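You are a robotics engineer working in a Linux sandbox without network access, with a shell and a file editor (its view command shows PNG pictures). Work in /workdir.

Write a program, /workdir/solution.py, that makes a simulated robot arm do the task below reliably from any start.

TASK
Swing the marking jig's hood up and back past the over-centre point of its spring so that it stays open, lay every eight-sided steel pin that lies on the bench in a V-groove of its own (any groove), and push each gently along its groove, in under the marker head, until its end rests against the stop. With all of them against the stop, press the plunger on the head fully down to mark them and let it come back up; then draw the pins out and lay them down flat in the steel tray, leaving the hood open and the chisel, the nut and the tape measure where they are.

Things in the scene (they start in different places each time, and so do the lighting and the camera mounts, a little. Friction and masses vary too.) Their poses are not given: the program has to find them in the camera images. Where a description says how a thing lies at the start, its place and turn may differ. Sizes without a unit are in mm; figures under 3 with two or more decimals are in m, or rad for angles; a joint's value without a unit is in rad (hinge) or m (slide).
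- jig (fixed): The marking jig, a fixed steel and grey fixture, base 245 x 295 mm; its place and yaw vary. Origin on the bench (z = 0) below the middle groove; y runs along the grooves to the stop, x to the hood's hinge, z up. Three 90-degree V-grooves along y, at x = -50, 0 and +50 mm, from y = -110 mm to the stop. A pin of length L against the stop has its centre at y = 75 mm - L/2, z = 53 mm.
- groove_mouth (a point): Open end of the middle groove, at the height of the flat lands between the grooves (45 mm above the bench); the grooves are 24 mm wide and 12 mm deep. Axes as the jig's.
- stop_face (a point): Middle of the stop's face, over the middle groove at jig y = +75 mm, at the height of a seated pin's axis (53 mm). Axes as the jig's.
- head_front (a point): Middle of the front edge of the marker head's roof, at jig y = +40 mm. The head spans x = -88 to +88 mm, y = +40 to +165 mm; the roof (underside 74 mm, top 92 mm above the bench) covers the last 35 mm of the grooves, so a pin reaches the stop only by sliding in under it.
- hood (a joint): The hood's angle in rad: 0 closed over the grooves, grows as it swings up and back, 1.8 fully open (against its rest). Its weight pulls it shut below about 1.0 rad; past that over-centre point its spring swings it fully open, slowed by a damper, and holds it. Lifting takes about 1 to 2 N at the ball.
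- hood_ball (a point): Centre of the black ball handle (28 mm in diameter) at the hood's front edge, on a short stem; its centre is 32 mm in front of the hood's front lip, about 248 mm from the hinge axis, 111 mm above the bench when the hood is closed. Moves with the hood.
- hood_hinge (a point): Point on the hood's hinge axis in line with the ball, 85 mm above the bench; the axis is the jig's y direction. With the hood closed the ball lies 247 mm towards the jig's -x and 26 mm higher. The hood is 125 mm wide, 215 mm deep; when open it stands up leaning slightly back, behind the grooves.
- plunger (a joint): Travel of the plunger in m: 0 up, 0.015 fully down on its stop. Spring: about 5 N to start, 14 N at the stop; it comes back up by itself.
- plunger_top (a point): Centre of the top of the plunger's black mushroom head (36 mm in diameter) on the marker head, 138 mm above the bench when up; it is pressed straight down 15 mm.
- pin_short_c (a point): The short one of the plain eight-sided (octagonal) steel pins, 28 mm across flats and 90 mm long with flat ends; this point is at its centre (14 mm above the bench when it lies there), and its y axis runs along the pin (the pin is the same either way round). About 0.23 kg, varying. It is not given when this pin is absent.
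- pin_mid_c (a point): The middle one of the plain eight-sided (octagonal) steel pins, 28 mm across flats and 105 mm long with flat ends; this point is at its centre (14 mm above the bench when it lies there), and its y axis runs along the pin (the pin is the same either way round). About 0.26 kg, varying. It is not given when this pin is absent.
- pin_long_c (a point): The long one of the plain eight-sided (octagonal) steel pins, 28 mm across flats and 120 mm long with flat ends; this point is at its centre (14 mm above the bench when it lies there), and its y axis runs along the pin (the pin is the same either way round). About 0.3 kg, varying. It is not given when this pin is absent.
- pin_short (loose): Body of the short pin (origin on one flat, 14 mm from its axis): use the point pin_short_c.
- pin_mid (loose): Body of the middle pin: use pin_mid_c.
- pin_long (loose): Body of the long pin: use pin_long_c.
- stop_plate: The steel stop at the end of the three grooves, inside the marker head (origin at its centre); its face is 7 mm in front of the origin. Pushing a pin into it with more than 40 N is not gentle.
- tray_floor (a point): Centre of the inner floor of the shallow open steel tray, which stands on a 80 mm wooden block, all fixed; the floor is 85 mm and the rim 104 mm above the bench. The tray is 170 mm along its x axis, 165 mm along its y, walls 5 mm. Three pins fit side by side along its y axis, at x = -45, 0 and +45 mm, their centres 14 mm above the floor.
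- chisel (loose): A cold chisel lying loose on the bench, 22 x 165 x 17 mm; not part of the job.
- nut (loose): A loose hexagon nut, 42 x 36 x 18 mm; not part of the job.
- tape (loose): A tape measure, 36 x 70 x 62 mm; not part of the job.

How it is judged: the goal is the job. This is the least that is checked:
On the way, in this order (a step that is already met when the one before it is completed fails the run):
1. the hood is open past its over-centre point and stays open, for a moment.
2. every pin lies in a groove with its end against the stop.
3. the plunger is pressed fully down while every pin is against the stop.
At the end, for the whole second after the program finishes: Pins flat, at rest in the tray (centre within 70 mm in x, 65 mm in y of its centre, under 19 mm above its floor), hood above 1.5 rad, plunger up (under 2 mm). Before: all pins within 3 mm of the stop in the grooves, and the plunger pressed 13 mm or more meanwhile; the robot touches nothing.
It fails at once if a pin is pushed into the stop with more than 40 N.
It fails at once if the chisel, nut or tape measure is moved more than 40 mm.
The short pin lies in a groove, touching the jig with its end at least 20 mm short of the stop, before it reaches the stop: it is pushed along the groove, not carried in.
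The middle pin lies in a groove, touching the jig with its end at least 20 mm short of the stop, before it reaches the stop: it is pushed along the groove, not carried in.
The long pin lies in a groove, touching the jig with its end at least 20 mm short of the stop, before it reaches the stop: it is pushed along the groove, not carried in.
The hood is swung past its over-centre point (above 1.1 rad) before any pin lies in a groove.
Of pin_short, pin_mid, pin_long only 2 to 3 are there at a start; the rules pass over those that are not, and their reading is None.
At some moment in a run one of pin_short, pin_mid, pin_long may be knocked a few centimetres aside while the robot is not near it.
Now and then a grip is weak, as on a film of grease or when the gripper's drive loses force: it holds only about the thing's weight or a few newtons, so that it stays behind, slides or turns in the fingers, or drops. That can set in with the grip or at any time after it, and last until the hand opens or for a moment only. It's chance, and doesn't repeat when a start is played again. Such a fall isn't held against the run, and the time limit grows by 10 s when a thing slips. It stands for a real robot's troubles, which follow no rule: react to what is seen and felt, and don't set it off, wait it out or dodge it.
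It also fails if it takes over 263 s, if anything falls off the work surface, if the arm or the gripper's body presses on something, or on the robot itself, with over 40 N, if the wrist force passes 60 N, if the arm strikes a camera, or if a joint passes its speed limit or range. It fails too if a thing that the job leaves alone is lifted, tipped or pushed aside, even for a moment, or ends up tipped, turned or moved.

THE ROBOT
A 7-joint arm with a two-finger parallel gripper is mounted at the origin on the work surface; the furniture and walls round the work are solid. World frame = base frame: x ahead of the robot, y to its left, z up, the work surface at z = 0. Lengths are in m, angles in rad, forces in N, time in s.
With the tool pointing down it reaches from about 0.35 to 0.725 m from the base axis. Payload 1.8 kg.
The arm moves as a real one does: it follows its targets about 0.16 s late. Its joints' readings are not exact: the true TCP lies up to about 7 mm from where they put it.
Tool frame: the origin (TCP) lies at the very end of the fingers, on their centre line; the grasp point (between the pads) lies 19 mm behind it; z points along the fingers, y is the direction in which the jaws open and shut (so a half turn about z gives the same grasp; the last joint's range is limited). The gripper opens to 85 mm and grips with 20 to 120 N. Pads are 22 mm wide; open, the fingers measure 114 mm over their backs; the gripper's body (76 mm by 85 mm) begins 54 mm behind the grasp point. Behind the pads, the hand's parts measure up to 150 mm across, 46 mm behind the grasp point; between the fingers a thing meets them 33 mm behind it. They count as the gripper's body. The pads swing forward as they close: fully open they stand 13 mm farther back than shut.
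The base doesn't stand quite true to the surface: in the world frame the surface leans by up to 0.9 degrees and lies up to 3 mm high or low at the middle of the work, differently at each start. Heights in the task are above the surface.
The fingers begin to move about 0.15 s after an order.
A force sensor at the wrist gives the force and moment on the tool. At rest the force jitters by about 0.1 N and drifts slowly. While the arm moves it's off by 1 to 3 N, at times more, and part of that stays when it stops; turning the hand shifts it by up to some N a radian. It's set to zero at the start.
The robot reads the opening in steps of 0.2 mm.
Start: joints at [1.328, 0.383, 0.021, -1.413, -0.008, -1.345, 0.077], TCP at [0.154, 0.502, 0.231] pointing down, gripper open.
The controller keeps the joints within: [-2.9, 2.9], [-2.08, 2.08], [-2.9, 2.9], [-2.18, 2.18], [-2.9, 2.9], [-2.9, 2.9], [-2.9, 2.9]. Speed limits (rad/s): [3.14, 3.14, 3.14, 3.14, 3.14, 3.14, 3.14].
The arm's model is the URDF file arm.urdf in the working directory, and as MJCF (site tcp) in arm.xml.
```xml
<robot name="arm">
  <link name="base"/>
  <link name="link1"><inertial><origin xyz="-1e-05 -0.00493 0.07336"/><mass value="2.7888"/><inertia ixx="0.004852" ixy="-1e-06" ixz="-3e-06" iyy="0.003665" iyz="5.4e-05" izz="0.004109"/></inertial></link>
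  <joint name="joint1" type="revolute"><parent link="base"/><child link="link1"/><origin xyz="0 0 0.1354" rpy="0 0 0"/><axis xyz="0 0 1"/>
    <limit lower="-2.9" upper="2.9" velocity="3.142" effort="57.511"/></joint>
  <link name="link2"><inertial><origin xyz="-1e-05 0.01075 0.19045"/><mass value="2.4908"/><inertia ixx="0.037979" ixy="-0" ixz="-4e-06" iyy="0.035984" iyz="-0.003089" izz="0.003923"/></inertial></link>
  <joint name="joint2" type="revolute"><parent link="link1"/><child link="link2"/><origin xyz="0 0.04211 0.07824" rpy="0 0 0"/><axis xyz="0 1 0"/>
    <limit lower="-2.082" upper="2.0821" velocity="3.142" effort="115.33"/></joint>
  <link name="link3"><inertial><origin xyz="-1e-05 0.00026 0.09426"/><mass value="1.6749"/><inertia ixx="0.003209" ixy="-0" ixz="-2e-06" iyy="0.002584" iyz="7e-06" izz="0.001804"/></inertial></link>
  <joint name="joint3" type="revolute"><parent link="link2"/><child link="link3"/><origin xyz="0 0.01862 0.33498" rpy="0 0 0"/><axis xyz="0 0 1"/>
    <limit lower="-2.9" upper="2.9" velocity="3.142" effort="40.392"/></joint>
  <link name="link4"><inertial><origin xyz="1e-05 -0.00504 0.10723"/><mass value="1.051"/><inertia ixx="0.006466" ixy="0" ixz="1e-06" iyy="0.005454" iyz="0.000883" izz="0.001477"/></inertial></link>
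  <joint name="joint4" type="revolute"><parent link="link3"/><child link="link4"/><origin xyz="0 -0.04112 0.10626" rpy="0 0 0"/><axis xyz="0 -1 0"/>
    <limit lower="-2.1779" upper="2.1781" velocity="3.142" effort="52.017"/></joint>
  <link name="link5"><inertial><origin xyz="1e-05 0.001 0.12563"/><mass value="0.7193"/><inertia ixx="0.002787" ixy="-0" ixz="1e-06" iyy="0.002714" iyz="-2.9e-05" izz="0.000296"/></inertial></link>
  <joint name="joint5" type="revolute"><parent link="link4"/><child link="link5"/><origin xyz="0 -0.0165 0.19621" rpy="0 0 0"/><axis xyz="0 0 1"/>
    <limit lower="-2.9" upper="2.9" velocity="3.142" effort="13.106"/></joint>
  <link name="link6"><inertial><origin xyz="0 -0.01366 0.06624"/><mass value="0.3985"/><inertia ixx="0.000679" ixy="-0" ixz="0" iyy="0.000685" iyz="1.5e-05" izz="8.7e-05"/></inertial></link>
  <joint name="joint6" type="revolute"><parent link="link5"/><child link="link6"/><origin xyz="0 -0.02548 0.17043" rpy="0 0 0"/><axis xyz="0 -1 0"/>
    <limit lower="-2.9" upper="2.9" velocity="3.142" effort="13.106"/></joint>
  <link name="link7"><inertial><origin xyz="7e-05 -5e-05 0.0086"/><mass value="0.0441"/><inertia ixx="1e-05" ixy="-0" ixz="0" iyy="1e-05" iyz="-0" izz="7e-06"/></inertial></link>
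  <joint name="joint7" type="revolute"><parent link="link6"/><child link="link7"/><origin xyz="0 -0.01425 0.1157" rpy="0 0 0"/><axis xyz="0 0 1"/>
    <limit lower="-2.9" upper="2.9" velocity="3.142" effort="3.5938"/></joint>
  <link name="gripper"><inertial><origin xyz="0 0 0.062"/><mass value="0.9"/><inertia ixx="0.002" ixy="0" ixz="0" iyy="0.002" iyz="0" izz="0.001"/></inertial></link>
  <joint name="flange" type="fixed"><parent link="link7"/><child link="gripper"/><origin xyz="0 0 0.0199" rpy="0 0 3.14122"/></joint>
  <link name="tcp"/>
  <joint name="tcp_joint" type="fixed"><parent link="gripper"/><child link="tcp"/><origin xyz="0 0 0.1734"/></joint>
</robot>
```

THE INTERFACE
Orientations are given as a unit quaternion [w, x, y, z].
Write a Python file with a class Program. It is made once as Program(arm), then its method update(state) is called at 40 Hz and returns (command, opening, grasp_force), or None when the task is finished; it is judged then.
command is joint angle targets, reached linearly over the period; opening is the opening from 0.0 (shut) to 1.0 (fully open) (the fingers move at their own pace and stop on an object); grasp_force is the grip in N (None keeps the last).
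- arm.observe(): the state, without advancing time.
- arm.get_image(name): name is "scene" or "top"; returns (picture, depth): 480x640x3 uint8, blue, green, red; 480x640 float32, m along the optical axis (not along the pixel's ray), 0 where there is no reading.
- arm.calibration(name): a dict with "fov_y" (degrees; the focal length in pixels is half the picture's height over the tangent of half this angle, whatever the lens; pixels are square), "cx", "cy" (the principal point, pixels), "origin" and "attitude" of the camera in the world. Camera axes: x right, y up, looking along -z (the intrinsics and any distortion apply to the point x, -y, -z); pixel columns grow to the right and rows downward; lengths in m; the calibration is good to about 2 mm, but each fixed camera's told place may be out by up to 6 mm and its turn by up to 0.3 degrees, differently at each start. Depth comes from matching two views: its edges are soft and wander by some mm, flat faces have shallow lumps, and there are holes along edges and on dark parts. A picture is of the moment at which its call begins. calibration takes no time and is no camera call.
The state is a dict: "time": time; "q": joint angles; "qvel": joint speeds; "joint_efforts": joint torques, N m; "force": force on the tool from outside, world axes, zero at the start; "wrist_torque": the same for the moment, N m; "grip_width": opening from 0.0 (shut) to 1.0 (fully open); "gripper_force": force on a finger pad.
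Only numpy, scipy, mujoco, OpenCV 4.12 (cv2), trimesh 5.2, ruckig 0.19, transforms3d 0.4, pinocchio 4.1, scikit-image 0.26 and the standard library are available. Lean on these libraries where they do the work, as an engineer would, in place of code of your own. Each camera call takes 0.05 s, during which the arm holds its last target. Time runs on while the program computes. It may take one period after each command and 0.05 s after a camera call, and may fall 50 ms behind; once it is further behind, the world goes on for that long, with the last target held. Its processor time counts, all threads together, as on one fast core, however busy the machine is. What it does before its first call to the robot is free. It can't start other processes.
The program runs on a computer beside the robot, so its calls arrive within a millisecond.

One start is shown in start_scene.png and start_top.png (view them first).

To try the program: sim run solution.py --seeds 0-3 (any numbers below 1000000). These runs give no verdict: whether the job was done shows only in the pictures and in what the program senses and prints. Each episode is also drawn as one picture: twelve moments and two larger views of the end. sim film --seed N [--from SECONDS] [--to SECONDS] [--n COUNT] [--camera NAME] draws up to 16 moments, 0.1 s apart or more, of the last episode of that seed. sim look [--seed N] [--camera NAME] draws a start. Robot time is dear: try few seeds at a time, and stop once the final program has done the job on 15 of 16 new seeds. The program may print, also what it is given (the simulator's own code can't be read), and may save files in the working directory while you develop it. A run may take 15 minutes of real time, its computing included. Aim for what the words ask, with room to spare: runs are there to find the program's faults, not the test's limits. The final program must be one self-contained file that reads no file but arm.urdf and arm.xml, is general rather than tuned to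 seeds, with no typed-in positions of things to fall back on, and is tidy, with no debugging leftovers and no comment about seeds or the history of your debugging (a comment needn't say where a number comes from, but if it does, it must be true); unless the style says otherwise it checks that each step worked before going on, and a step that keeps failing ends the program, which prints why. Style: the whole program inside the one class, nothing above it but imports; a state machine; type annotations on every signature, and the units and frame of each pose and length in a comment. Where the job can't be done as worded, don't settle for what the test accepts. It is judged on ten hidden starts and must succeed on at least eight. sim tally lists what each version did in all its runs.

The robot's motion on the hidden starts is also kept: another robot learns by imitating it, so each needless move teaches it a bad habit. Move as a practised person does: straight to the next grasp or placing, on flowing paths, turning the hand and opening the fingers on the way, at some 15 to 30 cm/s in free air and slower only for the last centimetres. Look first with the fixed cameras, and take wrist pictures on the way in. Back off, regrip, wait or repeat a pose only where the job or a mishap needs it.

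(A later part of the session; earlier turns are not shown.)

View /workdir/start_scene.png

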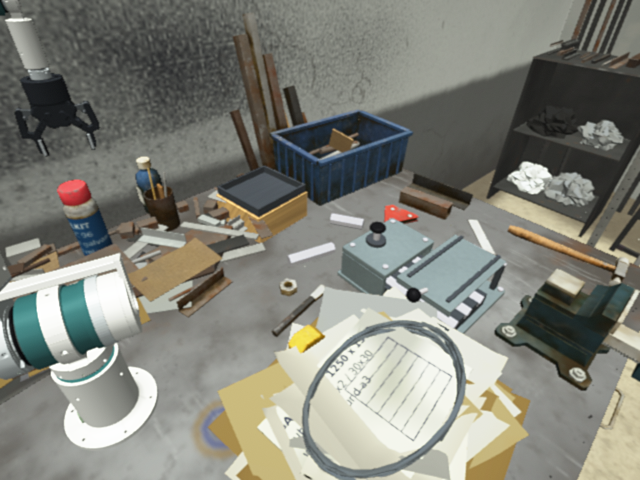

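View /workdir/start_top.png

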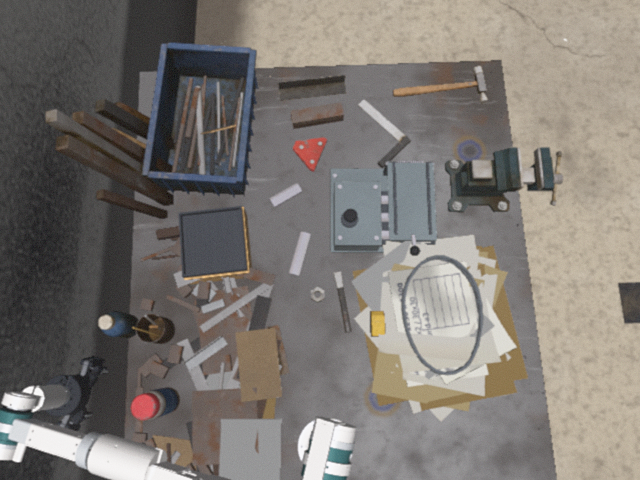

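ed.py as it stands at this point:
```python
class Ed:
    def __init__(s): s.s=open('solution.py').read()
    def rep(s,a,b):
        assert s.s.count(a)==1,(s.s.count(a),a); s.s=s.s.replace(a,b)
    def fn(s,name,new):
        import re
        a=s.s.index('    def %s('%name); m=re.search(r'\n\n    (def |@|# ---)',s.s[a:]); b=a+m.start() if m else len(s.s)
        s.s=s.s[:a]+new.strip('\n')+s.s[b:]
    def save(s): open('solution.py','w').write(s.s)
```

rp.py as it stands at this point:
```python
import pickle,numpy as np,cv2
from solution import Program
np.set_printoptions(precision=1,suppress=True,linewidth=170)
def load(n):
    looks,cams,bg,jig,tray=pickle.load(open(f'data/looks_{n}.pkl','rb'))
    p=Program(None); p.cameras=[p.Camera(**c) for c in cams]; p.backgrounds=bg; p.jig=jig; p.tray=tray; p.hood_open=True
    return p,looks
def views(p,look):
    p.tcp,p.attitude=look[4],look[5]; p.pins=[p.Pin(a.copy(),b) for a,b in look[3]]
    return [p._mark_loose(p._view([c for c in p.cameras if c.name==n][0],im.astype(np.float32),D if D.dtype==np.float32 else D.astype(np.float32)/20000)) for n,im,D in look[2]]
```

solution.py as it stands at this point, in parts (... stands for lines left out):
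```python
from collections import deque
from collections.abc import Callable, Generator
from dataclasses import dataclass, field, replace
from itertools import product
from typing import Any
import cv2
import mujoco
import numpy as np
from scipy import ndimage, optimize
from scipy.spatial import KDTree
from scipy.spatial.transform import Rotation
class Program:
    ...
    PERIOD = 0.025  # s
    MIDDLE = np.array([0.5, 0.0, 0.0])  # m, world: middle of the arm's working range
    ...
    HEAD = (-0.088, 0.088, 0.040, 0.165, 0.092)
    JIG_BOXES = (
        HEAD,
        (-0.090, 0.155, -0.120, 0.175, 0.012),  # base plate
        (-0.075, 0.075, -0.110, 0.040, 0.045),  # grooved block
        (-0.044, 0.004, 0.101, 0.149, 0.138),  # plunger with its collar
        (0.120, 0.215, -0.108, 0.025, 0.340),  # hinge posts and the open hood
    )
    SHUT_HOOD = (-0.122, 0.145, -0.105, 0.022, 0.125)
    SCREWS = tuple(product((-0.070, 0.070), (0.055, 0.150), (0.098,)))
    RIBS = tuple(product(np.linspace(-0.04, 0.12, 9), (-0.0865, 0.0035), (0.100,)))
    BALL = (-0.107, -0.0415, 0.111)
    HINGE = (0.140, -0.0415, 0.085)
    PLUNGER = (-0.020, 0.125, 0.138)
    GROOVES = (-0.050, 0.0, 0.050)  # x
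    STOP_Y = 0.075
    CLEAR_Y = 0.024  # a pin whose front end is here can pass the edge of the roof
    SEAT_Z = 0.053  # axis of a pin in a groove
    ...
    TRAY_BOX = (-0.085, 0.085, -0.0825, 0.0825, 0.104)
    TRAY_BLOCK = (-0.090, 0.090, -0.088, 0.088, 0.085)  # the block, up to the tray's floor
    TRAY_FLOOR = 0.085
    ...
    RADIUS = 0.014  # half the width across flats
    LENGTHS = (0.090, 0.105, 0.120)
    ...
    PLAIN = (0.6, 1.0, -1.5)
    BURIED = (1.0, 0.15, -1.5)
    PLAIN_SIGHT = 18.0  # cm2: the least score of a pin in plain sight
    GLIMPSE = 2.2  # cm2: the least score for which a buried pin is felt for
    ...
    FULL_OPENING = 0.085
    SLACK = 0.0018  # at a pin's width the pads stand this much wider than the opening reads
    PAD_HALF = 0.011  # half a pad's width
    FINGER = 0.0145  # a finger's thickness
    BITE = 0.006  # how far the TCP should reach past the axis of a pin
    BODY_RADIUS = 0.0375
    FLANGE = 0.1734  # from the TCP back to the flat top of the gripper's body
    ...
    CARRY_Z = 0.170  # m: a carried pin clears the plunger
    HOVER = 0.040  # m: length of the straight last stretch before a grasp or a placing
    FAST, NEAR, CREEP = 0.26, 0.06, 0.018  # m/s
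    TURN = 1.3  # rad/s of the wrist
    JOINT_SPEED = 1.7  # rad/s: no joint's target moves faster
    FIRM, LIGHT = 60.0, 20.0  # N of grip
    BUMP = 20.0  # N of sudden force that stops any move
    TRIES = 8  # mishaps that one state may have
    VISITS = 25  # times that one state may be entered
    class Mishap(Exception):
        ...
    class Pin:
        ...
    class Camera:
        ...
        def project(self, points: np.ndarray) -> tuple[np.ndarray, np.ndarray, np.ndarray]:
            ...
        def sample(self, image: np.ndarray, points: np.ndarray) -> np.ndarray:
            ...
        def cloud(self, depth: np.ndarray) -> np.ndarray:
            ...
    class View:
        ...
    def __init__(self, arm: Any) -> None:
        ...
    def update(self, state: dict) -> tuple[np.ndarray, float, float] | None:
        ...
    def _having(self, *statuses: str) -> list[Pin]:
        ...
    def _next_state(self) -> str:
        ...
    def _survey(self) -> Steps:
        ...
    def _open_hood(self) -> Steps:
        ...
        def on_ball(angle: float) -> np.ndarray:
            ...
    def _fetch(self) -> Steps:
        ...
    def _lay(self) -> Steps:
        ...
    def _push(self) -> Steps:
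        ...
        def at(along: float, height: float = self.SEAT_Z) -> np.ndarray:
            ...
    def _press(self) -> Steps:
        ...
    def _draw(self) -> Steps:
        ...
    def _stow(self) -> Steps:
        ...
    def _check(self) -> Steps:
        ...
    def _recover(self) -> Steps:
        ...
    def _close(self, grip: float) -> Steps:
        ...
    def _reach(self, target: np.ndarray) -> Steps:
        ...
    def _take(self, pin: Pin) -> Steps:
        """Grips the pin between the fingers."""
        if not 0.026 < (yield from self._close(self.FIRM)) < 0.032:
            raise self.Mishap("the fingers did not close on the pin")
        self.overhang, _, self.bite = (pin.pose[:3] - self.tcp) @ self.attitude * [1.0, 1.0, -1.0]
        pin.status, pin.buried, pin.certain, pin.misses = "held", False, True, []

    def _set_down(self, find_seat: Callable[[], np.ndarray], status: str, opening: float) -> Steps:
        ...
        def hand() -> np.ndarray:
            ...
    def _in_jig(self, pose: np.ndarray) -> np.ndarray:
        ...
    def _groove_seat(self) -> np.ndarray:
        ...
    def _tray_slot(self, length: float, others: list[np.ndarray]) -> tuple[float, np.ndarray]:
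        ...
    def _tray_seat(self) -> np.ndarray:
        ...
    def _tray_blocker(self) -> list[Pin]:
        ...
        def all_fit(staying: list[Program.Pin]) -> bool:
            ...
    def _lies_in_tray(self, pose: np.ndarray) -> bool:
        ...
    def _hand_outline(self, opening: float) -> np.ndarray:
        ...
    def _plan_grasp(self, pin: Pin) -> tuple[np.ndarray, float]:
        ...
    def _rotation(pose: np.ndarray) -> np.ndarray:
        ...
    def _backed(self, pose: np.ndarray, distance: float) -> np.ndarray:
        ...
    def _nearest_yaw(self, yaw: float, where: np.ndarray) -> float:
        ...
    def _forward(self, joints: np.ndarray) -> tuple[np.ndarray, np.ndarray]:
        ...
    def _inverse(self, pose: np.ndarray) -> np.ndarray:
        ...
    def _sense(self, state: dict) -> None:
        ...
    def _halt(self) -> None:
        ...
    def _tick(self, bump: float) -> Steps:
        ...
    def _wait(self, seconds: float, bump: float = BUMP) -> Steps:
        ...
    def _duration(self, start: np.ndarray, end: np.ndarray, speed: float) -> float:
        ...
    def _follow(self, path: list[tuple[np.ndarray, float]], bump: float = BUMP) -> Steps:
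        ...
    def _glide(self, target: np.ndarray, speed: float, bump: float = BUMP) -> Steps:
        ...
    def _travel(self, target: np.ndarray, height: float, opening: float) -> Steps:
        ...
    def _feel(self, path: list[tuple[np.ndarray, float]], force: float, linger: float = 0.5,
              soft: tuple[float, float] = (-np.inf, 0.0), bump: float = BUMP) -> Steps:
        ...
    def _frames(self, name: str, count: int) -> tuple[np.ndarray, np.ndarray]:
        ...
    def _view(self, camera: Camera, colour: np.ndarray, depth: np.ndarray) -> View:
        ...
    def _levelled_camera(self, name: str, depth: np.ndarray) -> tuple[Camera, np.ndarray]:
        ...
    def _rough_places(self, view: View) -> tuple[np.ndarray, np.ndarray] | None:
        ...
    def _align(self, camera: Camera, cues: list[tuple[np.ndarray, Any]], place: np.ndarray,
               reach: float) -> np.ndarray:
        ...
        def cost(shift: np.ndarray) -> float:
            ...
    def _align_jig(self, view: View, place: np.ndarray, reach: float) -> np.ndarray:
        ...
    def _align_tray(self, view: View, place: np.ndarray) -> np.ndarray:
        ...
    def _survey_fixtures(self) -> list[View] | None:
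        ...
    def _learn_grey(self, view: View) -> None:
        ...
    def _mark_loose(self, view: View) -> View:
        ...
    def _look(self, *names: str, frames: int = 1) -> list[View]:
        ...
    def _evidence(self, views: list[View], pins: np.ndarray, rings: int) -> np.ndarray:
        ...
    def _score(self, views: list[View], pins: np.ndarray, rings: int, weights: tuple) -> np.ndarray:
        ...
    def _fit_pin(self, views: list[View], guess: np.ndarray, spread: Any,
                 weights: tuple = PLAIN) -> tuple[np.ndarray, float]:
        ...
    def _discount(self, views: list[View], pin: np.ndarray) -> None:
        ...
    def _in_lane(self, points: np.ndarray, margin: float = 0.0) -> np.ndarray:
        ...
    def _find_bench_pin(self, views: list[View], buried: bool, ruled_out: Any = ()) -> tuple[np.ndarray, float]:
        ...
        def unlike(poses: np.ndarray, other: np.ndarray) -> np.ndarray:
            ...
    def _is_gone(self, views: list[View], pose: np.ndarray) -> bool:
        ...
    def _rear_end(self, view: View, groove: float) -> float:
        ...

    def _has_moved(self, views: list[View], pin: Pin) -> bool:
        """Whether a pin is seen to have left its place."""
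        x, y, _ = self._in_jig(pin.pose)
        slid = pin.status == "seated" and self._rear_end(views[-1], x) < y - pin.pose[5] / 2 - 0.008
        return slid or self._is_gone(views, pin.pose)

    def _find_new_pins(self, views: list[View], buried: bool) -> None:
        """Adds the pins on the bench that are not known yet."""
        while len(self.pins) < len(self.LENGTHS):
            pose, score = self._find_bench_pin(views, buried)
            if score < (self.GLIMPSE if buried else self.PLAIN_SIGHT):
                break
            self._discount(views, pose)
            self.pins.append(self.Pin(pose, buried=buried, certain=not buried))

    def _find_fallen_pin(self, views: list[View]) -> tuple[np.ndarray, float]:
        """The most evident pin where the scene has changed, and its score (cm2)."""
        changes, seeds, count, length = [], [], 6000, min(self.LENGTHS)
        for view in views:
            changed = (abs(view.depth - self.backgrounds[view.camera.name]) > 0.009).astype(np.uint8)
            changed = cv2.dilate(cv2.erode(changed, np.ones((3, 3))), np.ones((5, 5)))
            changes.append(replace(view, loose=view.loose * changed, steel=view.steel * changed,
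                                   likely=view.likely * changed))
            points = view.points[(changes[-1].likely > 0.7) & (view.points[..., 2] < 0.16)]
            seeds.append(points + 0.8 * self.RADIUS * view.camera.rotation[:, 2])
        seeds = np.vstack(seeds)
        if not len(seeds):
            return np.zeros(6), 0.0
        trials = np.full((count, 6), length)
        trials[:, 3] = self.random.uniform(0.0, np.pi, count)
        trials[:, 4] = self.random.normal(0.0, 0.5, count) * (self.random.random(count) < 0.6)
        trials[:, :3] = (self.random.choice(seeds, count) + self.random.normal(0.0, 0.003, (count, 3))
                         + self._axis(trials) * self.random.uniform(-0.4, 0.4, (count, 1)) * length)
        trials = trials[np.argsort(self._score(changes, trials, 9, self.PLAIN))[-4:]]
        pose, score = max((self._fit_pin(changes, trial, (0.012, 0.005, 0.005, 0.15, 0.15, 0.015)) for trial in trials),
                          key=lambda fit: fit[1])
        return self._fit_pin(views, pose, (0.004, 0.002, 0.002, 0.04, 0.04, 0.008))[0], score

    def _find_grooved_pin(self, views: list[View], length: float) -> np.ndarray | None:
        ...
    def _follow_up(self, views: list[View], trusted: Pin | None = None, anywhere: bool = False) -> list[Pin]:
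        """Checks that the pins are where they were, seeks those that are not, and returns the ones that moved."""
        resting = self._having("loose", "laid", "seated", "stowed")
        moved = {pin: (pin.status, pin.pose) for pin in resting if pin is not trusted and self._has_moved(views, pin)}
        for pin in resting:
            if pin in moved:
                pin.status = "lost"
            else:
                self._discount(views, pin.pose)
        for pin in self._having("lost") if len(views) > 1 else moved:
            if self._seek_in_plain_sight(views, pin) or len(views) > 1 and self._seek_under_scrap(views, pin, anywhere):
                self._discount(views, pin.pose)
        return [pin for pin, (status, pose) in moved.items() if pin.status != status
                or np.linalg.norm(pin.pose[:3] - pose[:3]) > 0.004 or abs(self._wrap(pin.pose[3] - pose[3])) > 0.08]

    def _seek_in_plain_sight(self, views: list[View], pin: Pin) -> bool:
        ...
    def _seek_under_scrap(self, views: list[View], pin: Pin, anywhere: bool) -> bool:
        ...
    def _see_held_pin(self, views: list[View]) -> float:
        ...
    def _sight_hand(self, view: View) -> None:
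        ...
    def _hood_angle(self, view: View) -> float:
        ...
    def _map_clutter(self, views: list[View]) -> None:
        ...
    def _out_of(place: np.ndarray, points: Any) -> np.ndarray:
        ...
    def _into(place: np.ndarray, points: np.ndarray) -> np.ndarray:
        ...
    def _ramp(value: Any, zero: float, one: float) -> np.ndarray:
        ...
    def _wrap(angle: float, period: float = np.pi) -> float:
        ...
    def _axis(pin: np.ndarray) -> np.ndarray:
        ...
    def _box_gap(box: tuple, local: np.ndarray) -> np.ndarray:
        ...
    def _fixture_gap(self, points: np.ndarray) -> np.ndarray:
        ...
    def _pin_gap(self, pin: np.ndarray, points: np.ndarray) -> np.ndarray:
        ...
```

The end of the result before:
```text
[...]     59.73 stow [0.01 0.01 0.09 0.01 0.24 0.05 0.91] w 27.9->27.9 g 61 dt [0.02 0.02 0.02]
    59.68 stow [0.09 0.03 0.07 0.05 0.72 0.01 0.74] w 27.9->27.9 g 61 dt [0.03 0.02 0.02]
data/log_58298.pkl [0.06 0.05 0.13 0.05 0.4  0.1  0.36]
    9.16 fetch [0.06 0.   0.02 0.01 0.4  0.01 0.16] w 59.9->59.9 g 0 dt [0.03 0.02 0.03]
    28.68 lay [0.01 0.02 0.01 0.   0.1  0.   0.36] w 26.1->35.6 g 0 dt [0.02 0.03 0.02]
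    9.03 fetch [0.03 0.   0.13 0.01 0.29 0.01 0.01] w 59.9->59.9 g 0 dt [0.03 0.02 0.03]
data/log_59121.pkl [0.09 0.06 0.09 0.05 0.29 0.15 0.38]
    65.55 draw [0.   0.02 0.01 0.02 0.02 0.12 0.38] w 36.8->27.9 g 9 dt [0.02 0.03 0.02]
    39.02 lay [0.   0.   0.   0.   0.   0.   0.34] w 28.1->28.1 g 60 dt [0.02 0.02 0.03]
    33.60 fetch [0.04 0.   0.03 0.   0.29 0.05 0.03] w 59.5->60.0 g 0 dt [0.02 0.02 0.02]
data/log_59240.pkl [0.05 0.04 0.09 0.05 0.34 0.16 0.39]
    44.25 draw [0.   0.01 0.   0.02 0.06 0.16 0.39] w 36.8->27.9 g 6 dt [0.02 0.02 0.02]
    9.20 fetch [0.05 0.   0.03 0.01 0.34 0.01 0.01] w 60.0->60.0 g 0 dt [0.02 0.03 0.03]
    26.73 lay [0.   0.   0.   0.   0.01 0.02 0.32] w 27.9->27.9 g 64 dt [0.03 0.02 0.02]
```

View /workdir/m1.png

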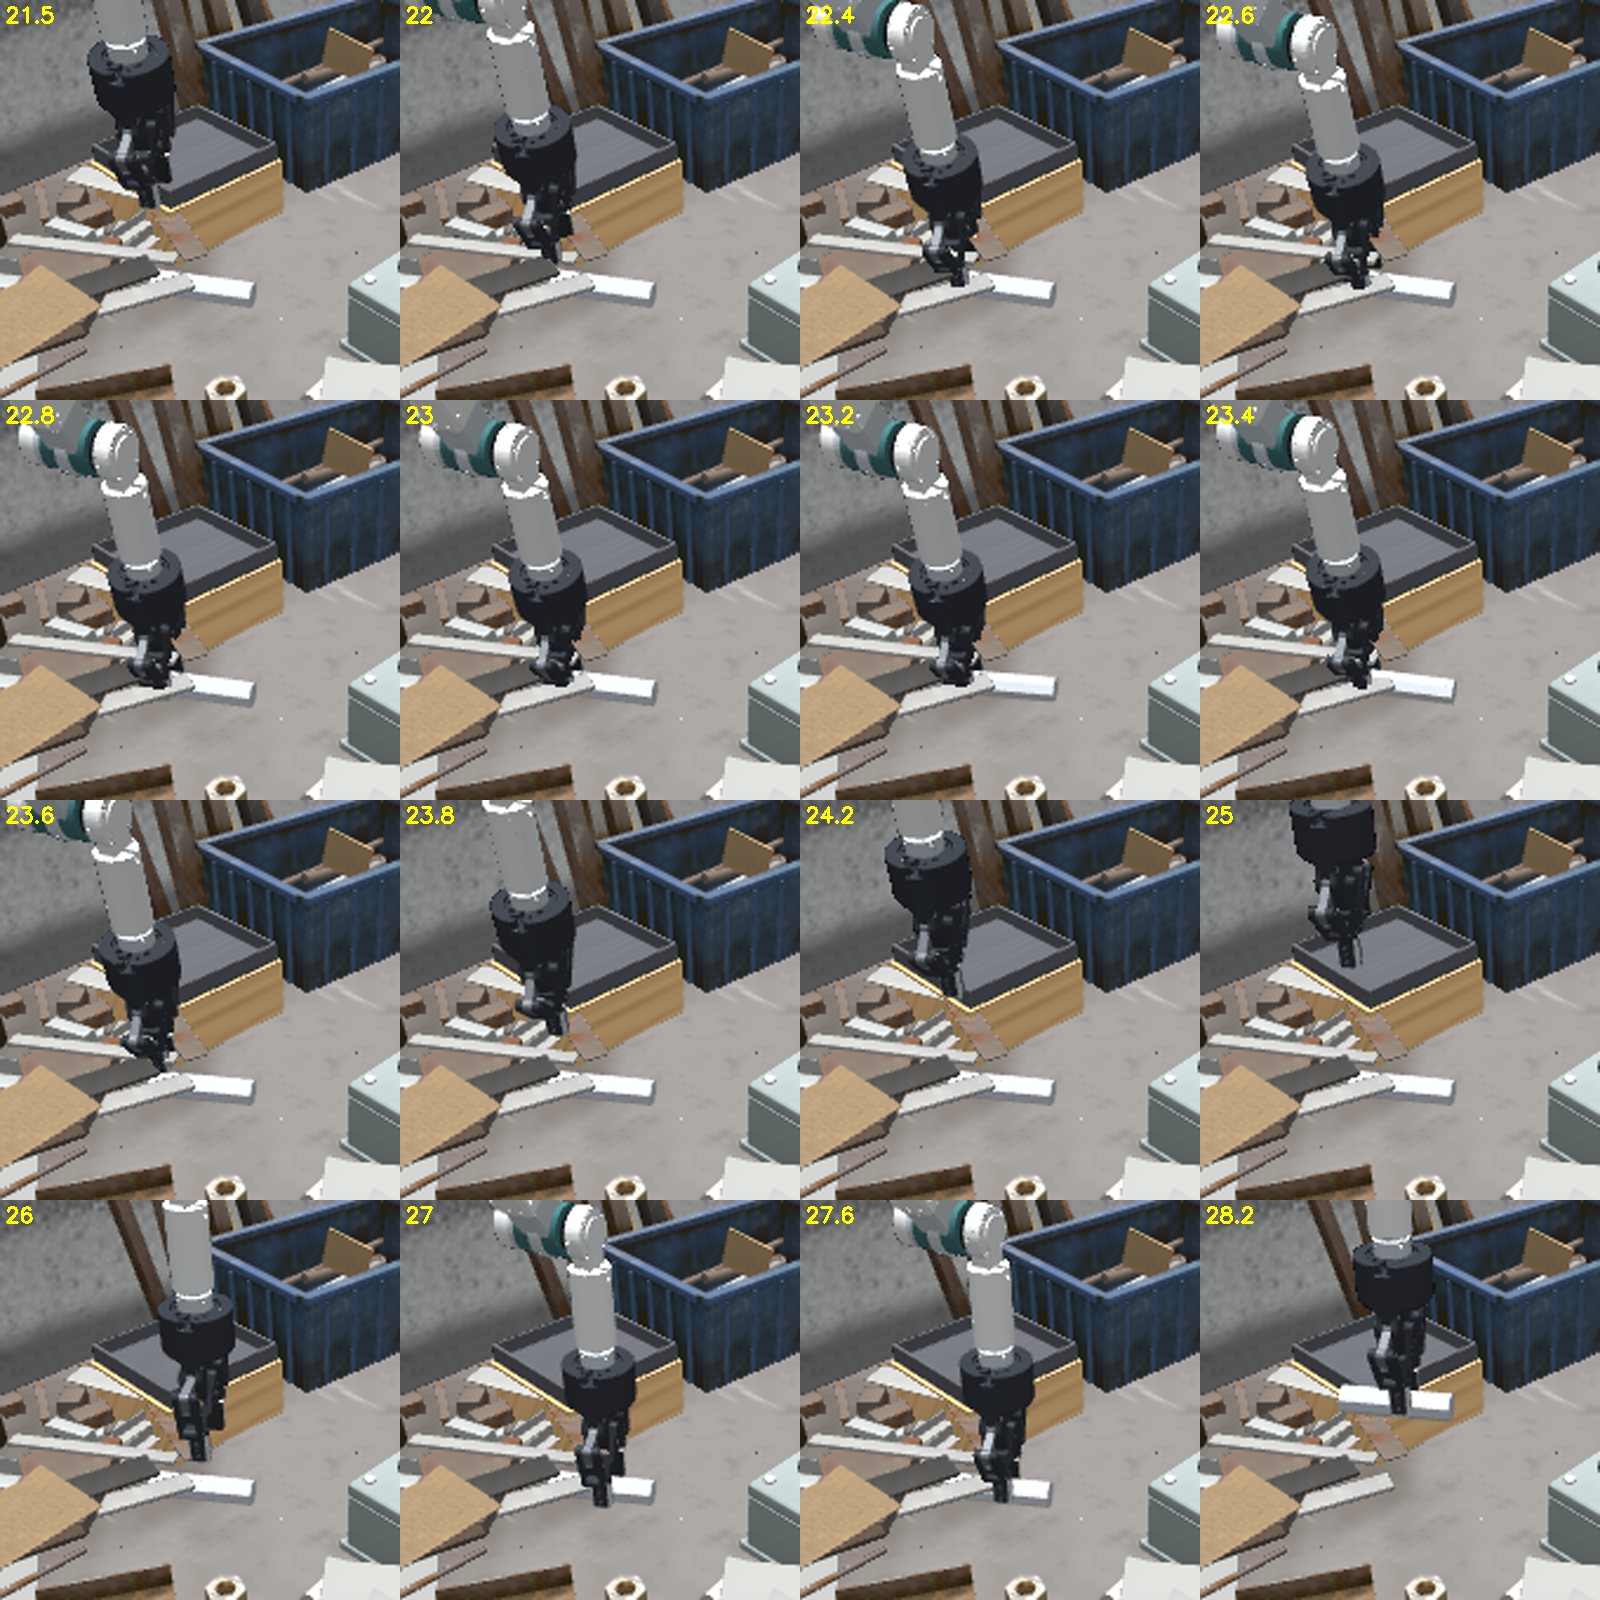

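```bash
cd /workdir && cp solution.py sol_v10.py && cat > fx.py <<'EOF'
from ed import Ed
e=Ed()
e.rep('''        """Grips the pin between the fingers."""
''','''        """Grips the pin between the fingers: gently at first, as a pin that lies askew would jerk the wrist."""
        self.grip = self.LIGHT
        while self.opening > 0.025:
            self.opening -= (0.12 if self.opening > 0.040 else 0.04) * self.PERIOD
            yield
''')
e.rep('''    def _find_new_pins(''','''    def _changes(self, view: View) -> View:
        """The view with only those marks of a pin where the depth differs from the first picture's."""
        changed = (abs(view.depth - self.backgrounds[view.camera.name]) > 0.009).astype(np.uint8)
        changed = cv2.dilate(cv2.erode(changed, np.ones((3, 3))), np.ones((5, 5)))
        return replace(view, loose=view.loose * changed, steel=view.steel * changed, likely=view.likely * changed)

    def _uncovered(self, view: View) -> list[Pin]:
        """The loose pin, if any, beside which new steel shows: it has been knocked out from under the scrap."""
        points = view.points[(self._changes(view).likely > 0.7) & (view.points[..., 2] < 0.032)]
        for pin in self.pins:
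            points = points[self._pin_gap(pin.pose, points) > 0.009]
        pixels = {pin: (self._pin_gap(pin.pose, points) < 0.06).sum() for pin in self._having("loose")}
        return sorted((pin for pin in pixels if pixels[pin] > 100), key=pixels.get)[-1:]

    def _find_new_pins(''')
e.rep('''        changes, seeds, count, length = [], [], 6000, min(self.LENGTHS)
        for view in views:
            changed = (abs(view.depth - self.backgrounds[view.camera.name]) > 0.009).astype(np.uint8)
            changed = cv2.dilate(cv2.erode(changed, np.ones((3, 3))), np.ones((5, 5)))
            changes.append(replace(view, loose=view.loose * changed, steel=view.steel * changed,
                                   likely=view.likely * changed))
            points = view.points[(changes[-1].likely > 0.7) & (view.points[..., 2] < 0.16)]
            seeds.append(points + 0.8 * self.RADIUS * view.camera.rotation[:, 2])
        seeds = np.vstack(seeds)
''','''        changes, count, length = [self._changes(view) for view in views], 6000, min(self.LENGTHS)
        seeds = np.vstack([view.points[(view.likely > 0.7) & (view.points[..., 2] < 0.16)]
                           + 0.8 * self.RADIUS * view.camera.rotation[:, 2] for view in changes])
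''')
e.rep('''        moved = {pin: (pin.status, pin.pose) for pin in resting if pin is not trusted and self._has_moved(views, pin)}
''','''        suspects = [pin for pin in resting if pin is not trusted and self._has_moved(views, pin)]
        if self._having("loose") and not suspects and not self._having("lost"):
            suspects = self._uncovered(views[-1])
        moved = {pin: (pin.status, pin.pose) for pin in suspects}
''')
e.s=e.s.replace('seeds','spots')
e.save()
EOF
python fx.py; awk 'length>120' solution.py; cat > t3.py <<'EOF'
from rp import *
import glob,time
for f in sorted(glob.glob('data/looks_*')):
    n=int(f[11:-4])
    try: p,looks=load(n)
    except Exception as e: print(n,'old'); continue
    o=[]
    for l in looks:
        V=views(p,l)
        if not p._having('loose') or p._having('lost'): continue
        view=V[-1]; t=time.process_time(); u=p._uncovered(view); t=time.process_time()-t
        points = view.points[(p._changes(view).likely > 0.7) & (view.points[..., 2] < 0.032)]
        for pin in p.pins: points = points[p._pin_gap(pin.pose, points) > 0.009]
        o.append('%.0f%s:%d%s'%(l[0],l[1][0],max((p._pin_gap(q.pose,points)<.06).sum() for q in p._having('loose')),'G' if any(p._has_moved(V,q) for q in p._having('loose')) else ''))
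    print(n,' '.join(o),'%.0f ms'%(t*1e3))
EOF
OMP_NUM_THREADS=1 python t3.py
```

```text
56054 4o:0 8o:0 10f:0 14l:0 17p:212G 21f:25 27f:18 33f:0 60f:16 4 ms
56642 4o:7 8o:4 11f:11 14l:56G 21f:13 5 ms
56737 4o:10 8o:22 11f:34 14l:0 17p:4 21f:4 26f:2 29l:13 32p:2 36f:4 65f:53 5 ms
56887 4o:0 8o:0 11f:9 17f:18 20l:6 46f:8 50l:1 52p:0 57f:0 61l:0G 5 ms
57281 4o:8 8o:0 11f:0 17f:321G 18f:14 24f:14 28f:49 32l:14 34p:12 39f:14 67f:0 5 ms
57869 4o:0 8o:8 11f:3 14l:0 17p:12 21f:4 25l:1 28p:0 32f:0 6 ms
59240 4o:6 8o:0 11f:2 15l:7 17p:0 22f:0 5 ms
```

```bash
cd /workdir && sim run dev.py --seeds 201,7 | grep -v "held over\|felt"; f=$(ls -t data/log_* | head -1); python - <<EOF
import pickle,numpy as np,glob,os
np.set_printoptions(precision=2,suppress=True,linewidth=170)
for f in sorted(glob.glob('data/log_*'),key=os.path.getmtime)[-2:]:
    L=pickle.load(open(f,'rb'))[0]; t=np.array([l[0] for l in L]); q=np.array([l[7] for l in L])
    v=np.diff(q,axis=0)/np.diff(t)[:,None]; a=abs(v[1:-1]-(v[:-2]+v[2:])/2)
    print(f,a.max(0))
    for i in np.argsort(-a[:,6])[:3]: print('    %.2f'%t[i+1],L[i+1][1],a[i],'w %.1f->%.1f'%(L[i][5]*1e3,L[i+3][5]*1e3),'g %.0f'%L[i+2][6])
    i=[k for k,l in enumerate(L) if l[1]=='fetch' and l[8]<.04][0]
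    print(' '.join('%.1f/%.0f'%(l[5]*1e3,l[6]) for l in L[i-4:i+34]))
EOF
```

```text
seed 201: ran (53.18 s, 0.43 s of it while the program computed)
  peaks (forces smoothed over 0.04 s; joint_speed as a share of its limit): {'wrist_N': 27.28, 'joint_speed': 0.28}
  printed:
       sight [ 0.1  6.6 -2.4] d [ 0.1  6.6 -2.4]  hood 0.08
    0.0 survey loose108 loose118 loose108
    0.5 open hood loose108 loose118 loose108
       grasp [558.7  37.7  14.  -39.    0.  107.9] [-0.  -0.8 -4.5] [ -2.2 -10.3   0.4] 0.06
    8.5 fetch loose108 loose118 loose108
       fallen [ 437.7  142.6   12.9 2117.1   -7.8   90.7] jig [-130.   333.9   12.9] 20.7
    12.5 lay held108 loose91 loose108
    15.7 push laid102 loose91 loose108
       grasp [ 437.7  142.6   14.  2117.1    0.    90.7] [ 0.  0. -6.] [-58.7   0.    0. ] 0.06
    18.9 fetch seated105 loose91 loose108
    23.6 lay seated105 held91 loose108
       gone? False [ 389.7  206.6   14.  2271.5    0.   107.6] [0.  2.8 2.9]
    27.5 push seated105 laid117 loose108
       gone? True [ 389.7  206.6   14.  2271.5    0.   107.6] [0.  5.4 6.1]
       moved loose [-176.6  398.9   14. ]
       fallen [254.  639.8  77.4 600.1 -62.4 113.2] jig [-302.3  835.2   77.4] 4.4
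    30.8 press seated105 seated120
    34.0 draw seated105 seated120
    37.3 stow seated105 held120
    41.7 draw seated105 stowed120
    46.6 stow held105 stowed120
    51.0 check stowed105 stowed120
    Done: 2 pins are marked and lie in the tray.
    51.8 done stowed105 stowed120
       end [-28.1   2.1  98.4] 0.0 -1.1
       end [31.6  5.1 98.4] 0.8 0.0
    /workdir/data/log_57543.pkl
seed 7: ran (75.64 s, 0.42 s of it while the program computed)
  peaks (forces smoothed over 0.04 s; joint_speed as a share of its limit): {'wrist_N': 27.76, 'joint_speed': 0.37}
  printed:
       sight [-4.2  2.9 -5.1] d [-4.2  2.9 -5.1]  hood 0.08
    0.0 survey loose118 loose104 loose91
    0.7 open hood loose118 loose104 loose91
       sight [ 1.   3.9 -3.9] d [5.2 1.  1.2]  hood 0.08
       grasp [ 457.4  107.7   14.  2252.9    0.   118.4] [ 0.  0. -6.] [-50.9   0.    0. ] 0.06
    8.5 fetch loose118 loose104 loose91
       sight [-2.5  3.6 -5.2] d [-3.6 -0.4 -1.3]  hood 1.83
    12.8 lay held118 loose104 loose91
    16.4 push laid117 loose104 loose91
       grasp [621.9 140.6  14.  556.4   0.  103.7] [ 0.  0. -6.] [31.9  0.   0. ] 0.06
    19.9 fetch seated120 loose104 loose91
    24.3 lay seated120 held104 loose91
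    27.8 push seated120 laid101 loose91
       grasp [ 357.   213.8   14.  2820.5    0.    91.5] [-11.4   3.8  -6. ] [161.6   0.    0. ] 0.085
    31.1 fetch seated120 seated105 loose91
    36.3 lay seated120 seated105 held91
    40.1 push seated120 seated105 laid92
    43.8 press seated120 seated105 seated90
    46.9 draw seated120 seated105 seated90
    50.2 stow seated120 seated105 held90
       sight [-0.7  5.2 -5.4] d [ 2.3  1.8 -1.6]  hood 1.83
    54.5 draw seated120 seated105 stowed90
    59.3 stow seated120 held105 stowed90
    63.7 draw seated120 stowed105 stowed90
    68.8 stow held120 stowed105 stowed90
       gone? True [ 494.5  300.3  174.5 1649.4    1.7  120. ] [12.6  9.4  5.7]
    73.4 check stowed120 stowed105 stowed90
    Done: 3 pins are marked and lie in the tray.
    74.2 done stowed120 stowed105 stowed90
       end [-4.9 -4.2 97.3] 1.5 0.7
       end [-50.5  -0.5  99.2] -0.4 0.6
       end [38.8 -3.1 99. ] -1.1 -0.2
    /workdir/data/log_58200.pkl
seed 7 drawn, picture: /workdir/pics/film_122_7.png
seed 201 drawn, picture: /workdir/pics/film_122_201.png
2 run
data/log_57543.pkl [0.05 0.04 0.1  0.04 0.35 0.09 0.39]
    27.22 lay [0.01 0.   0.   0.01 0.   0.03 0.39] w 28.1->28.1 g 60
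    26.19 lay [0.01 0.01 0.02 0.01 0.01 0.02 0.22] w 28.1->28.1 g 61
    26.29 lay [0.   0.   0.   0.01 0.02 0.01 0.19] w 28.1->28.1 g 61
60.0/0 60.0/0 60.0/0 60.0/0 60.0/0 58.0/0 55.1/0 52.1/0 49.1/0 46.1/0 43.0/0 40.2/0 38.3/0 37.2/0 36.2/0 35.3/0 34.1/0 33.2/0 32.2/0 31.3/0 30.4/12 29.6/27 29.0/44 28.5/59 28.5/59 28.5/59 28.5/59 28.5/59 28.5/59 28.5/59 28.5/59 28.5/59 28.5/59 28.5/59 28.5/59 28.5/59 28.5/59 28.5/59
data/log_58200.pkl [0.06 0.02 0.07 0.04 0.27 0.11 0.32]
    67.93 draw [0.   0.   0.   0.   0.01 0.   0.32] w 28.1->28.1 g 60
    67.96 draw [0.   0.   0.   0.   0.01 0.   0.16] w 28.1->28.1 g 60
    67.91 draw [0.   0.   0.   0.   0.   0.   0.16] w 28.1->28.1 g 60
60.0/0 60.0/0 60.0/0 60.0/0 60.0/0 58.0/0 55.1/0 52.1/0 49.1/0 46.1/0 43.0/0 40.2/0 38.3/0 37.2/0 36.2/0 35.3/0 34.1/0 33.2/0 32.2/0 31.3/0 30.2/0 29.4/11 28.8/33 28.1/53 27.9/60 27.9/60 27.9/60 27.9/60 27.9/60 27.9/60 27.9/60 27.9/60 27.9/60 27.9/60 27.9/60 27.9/60 27.9/60 27.9/60
```

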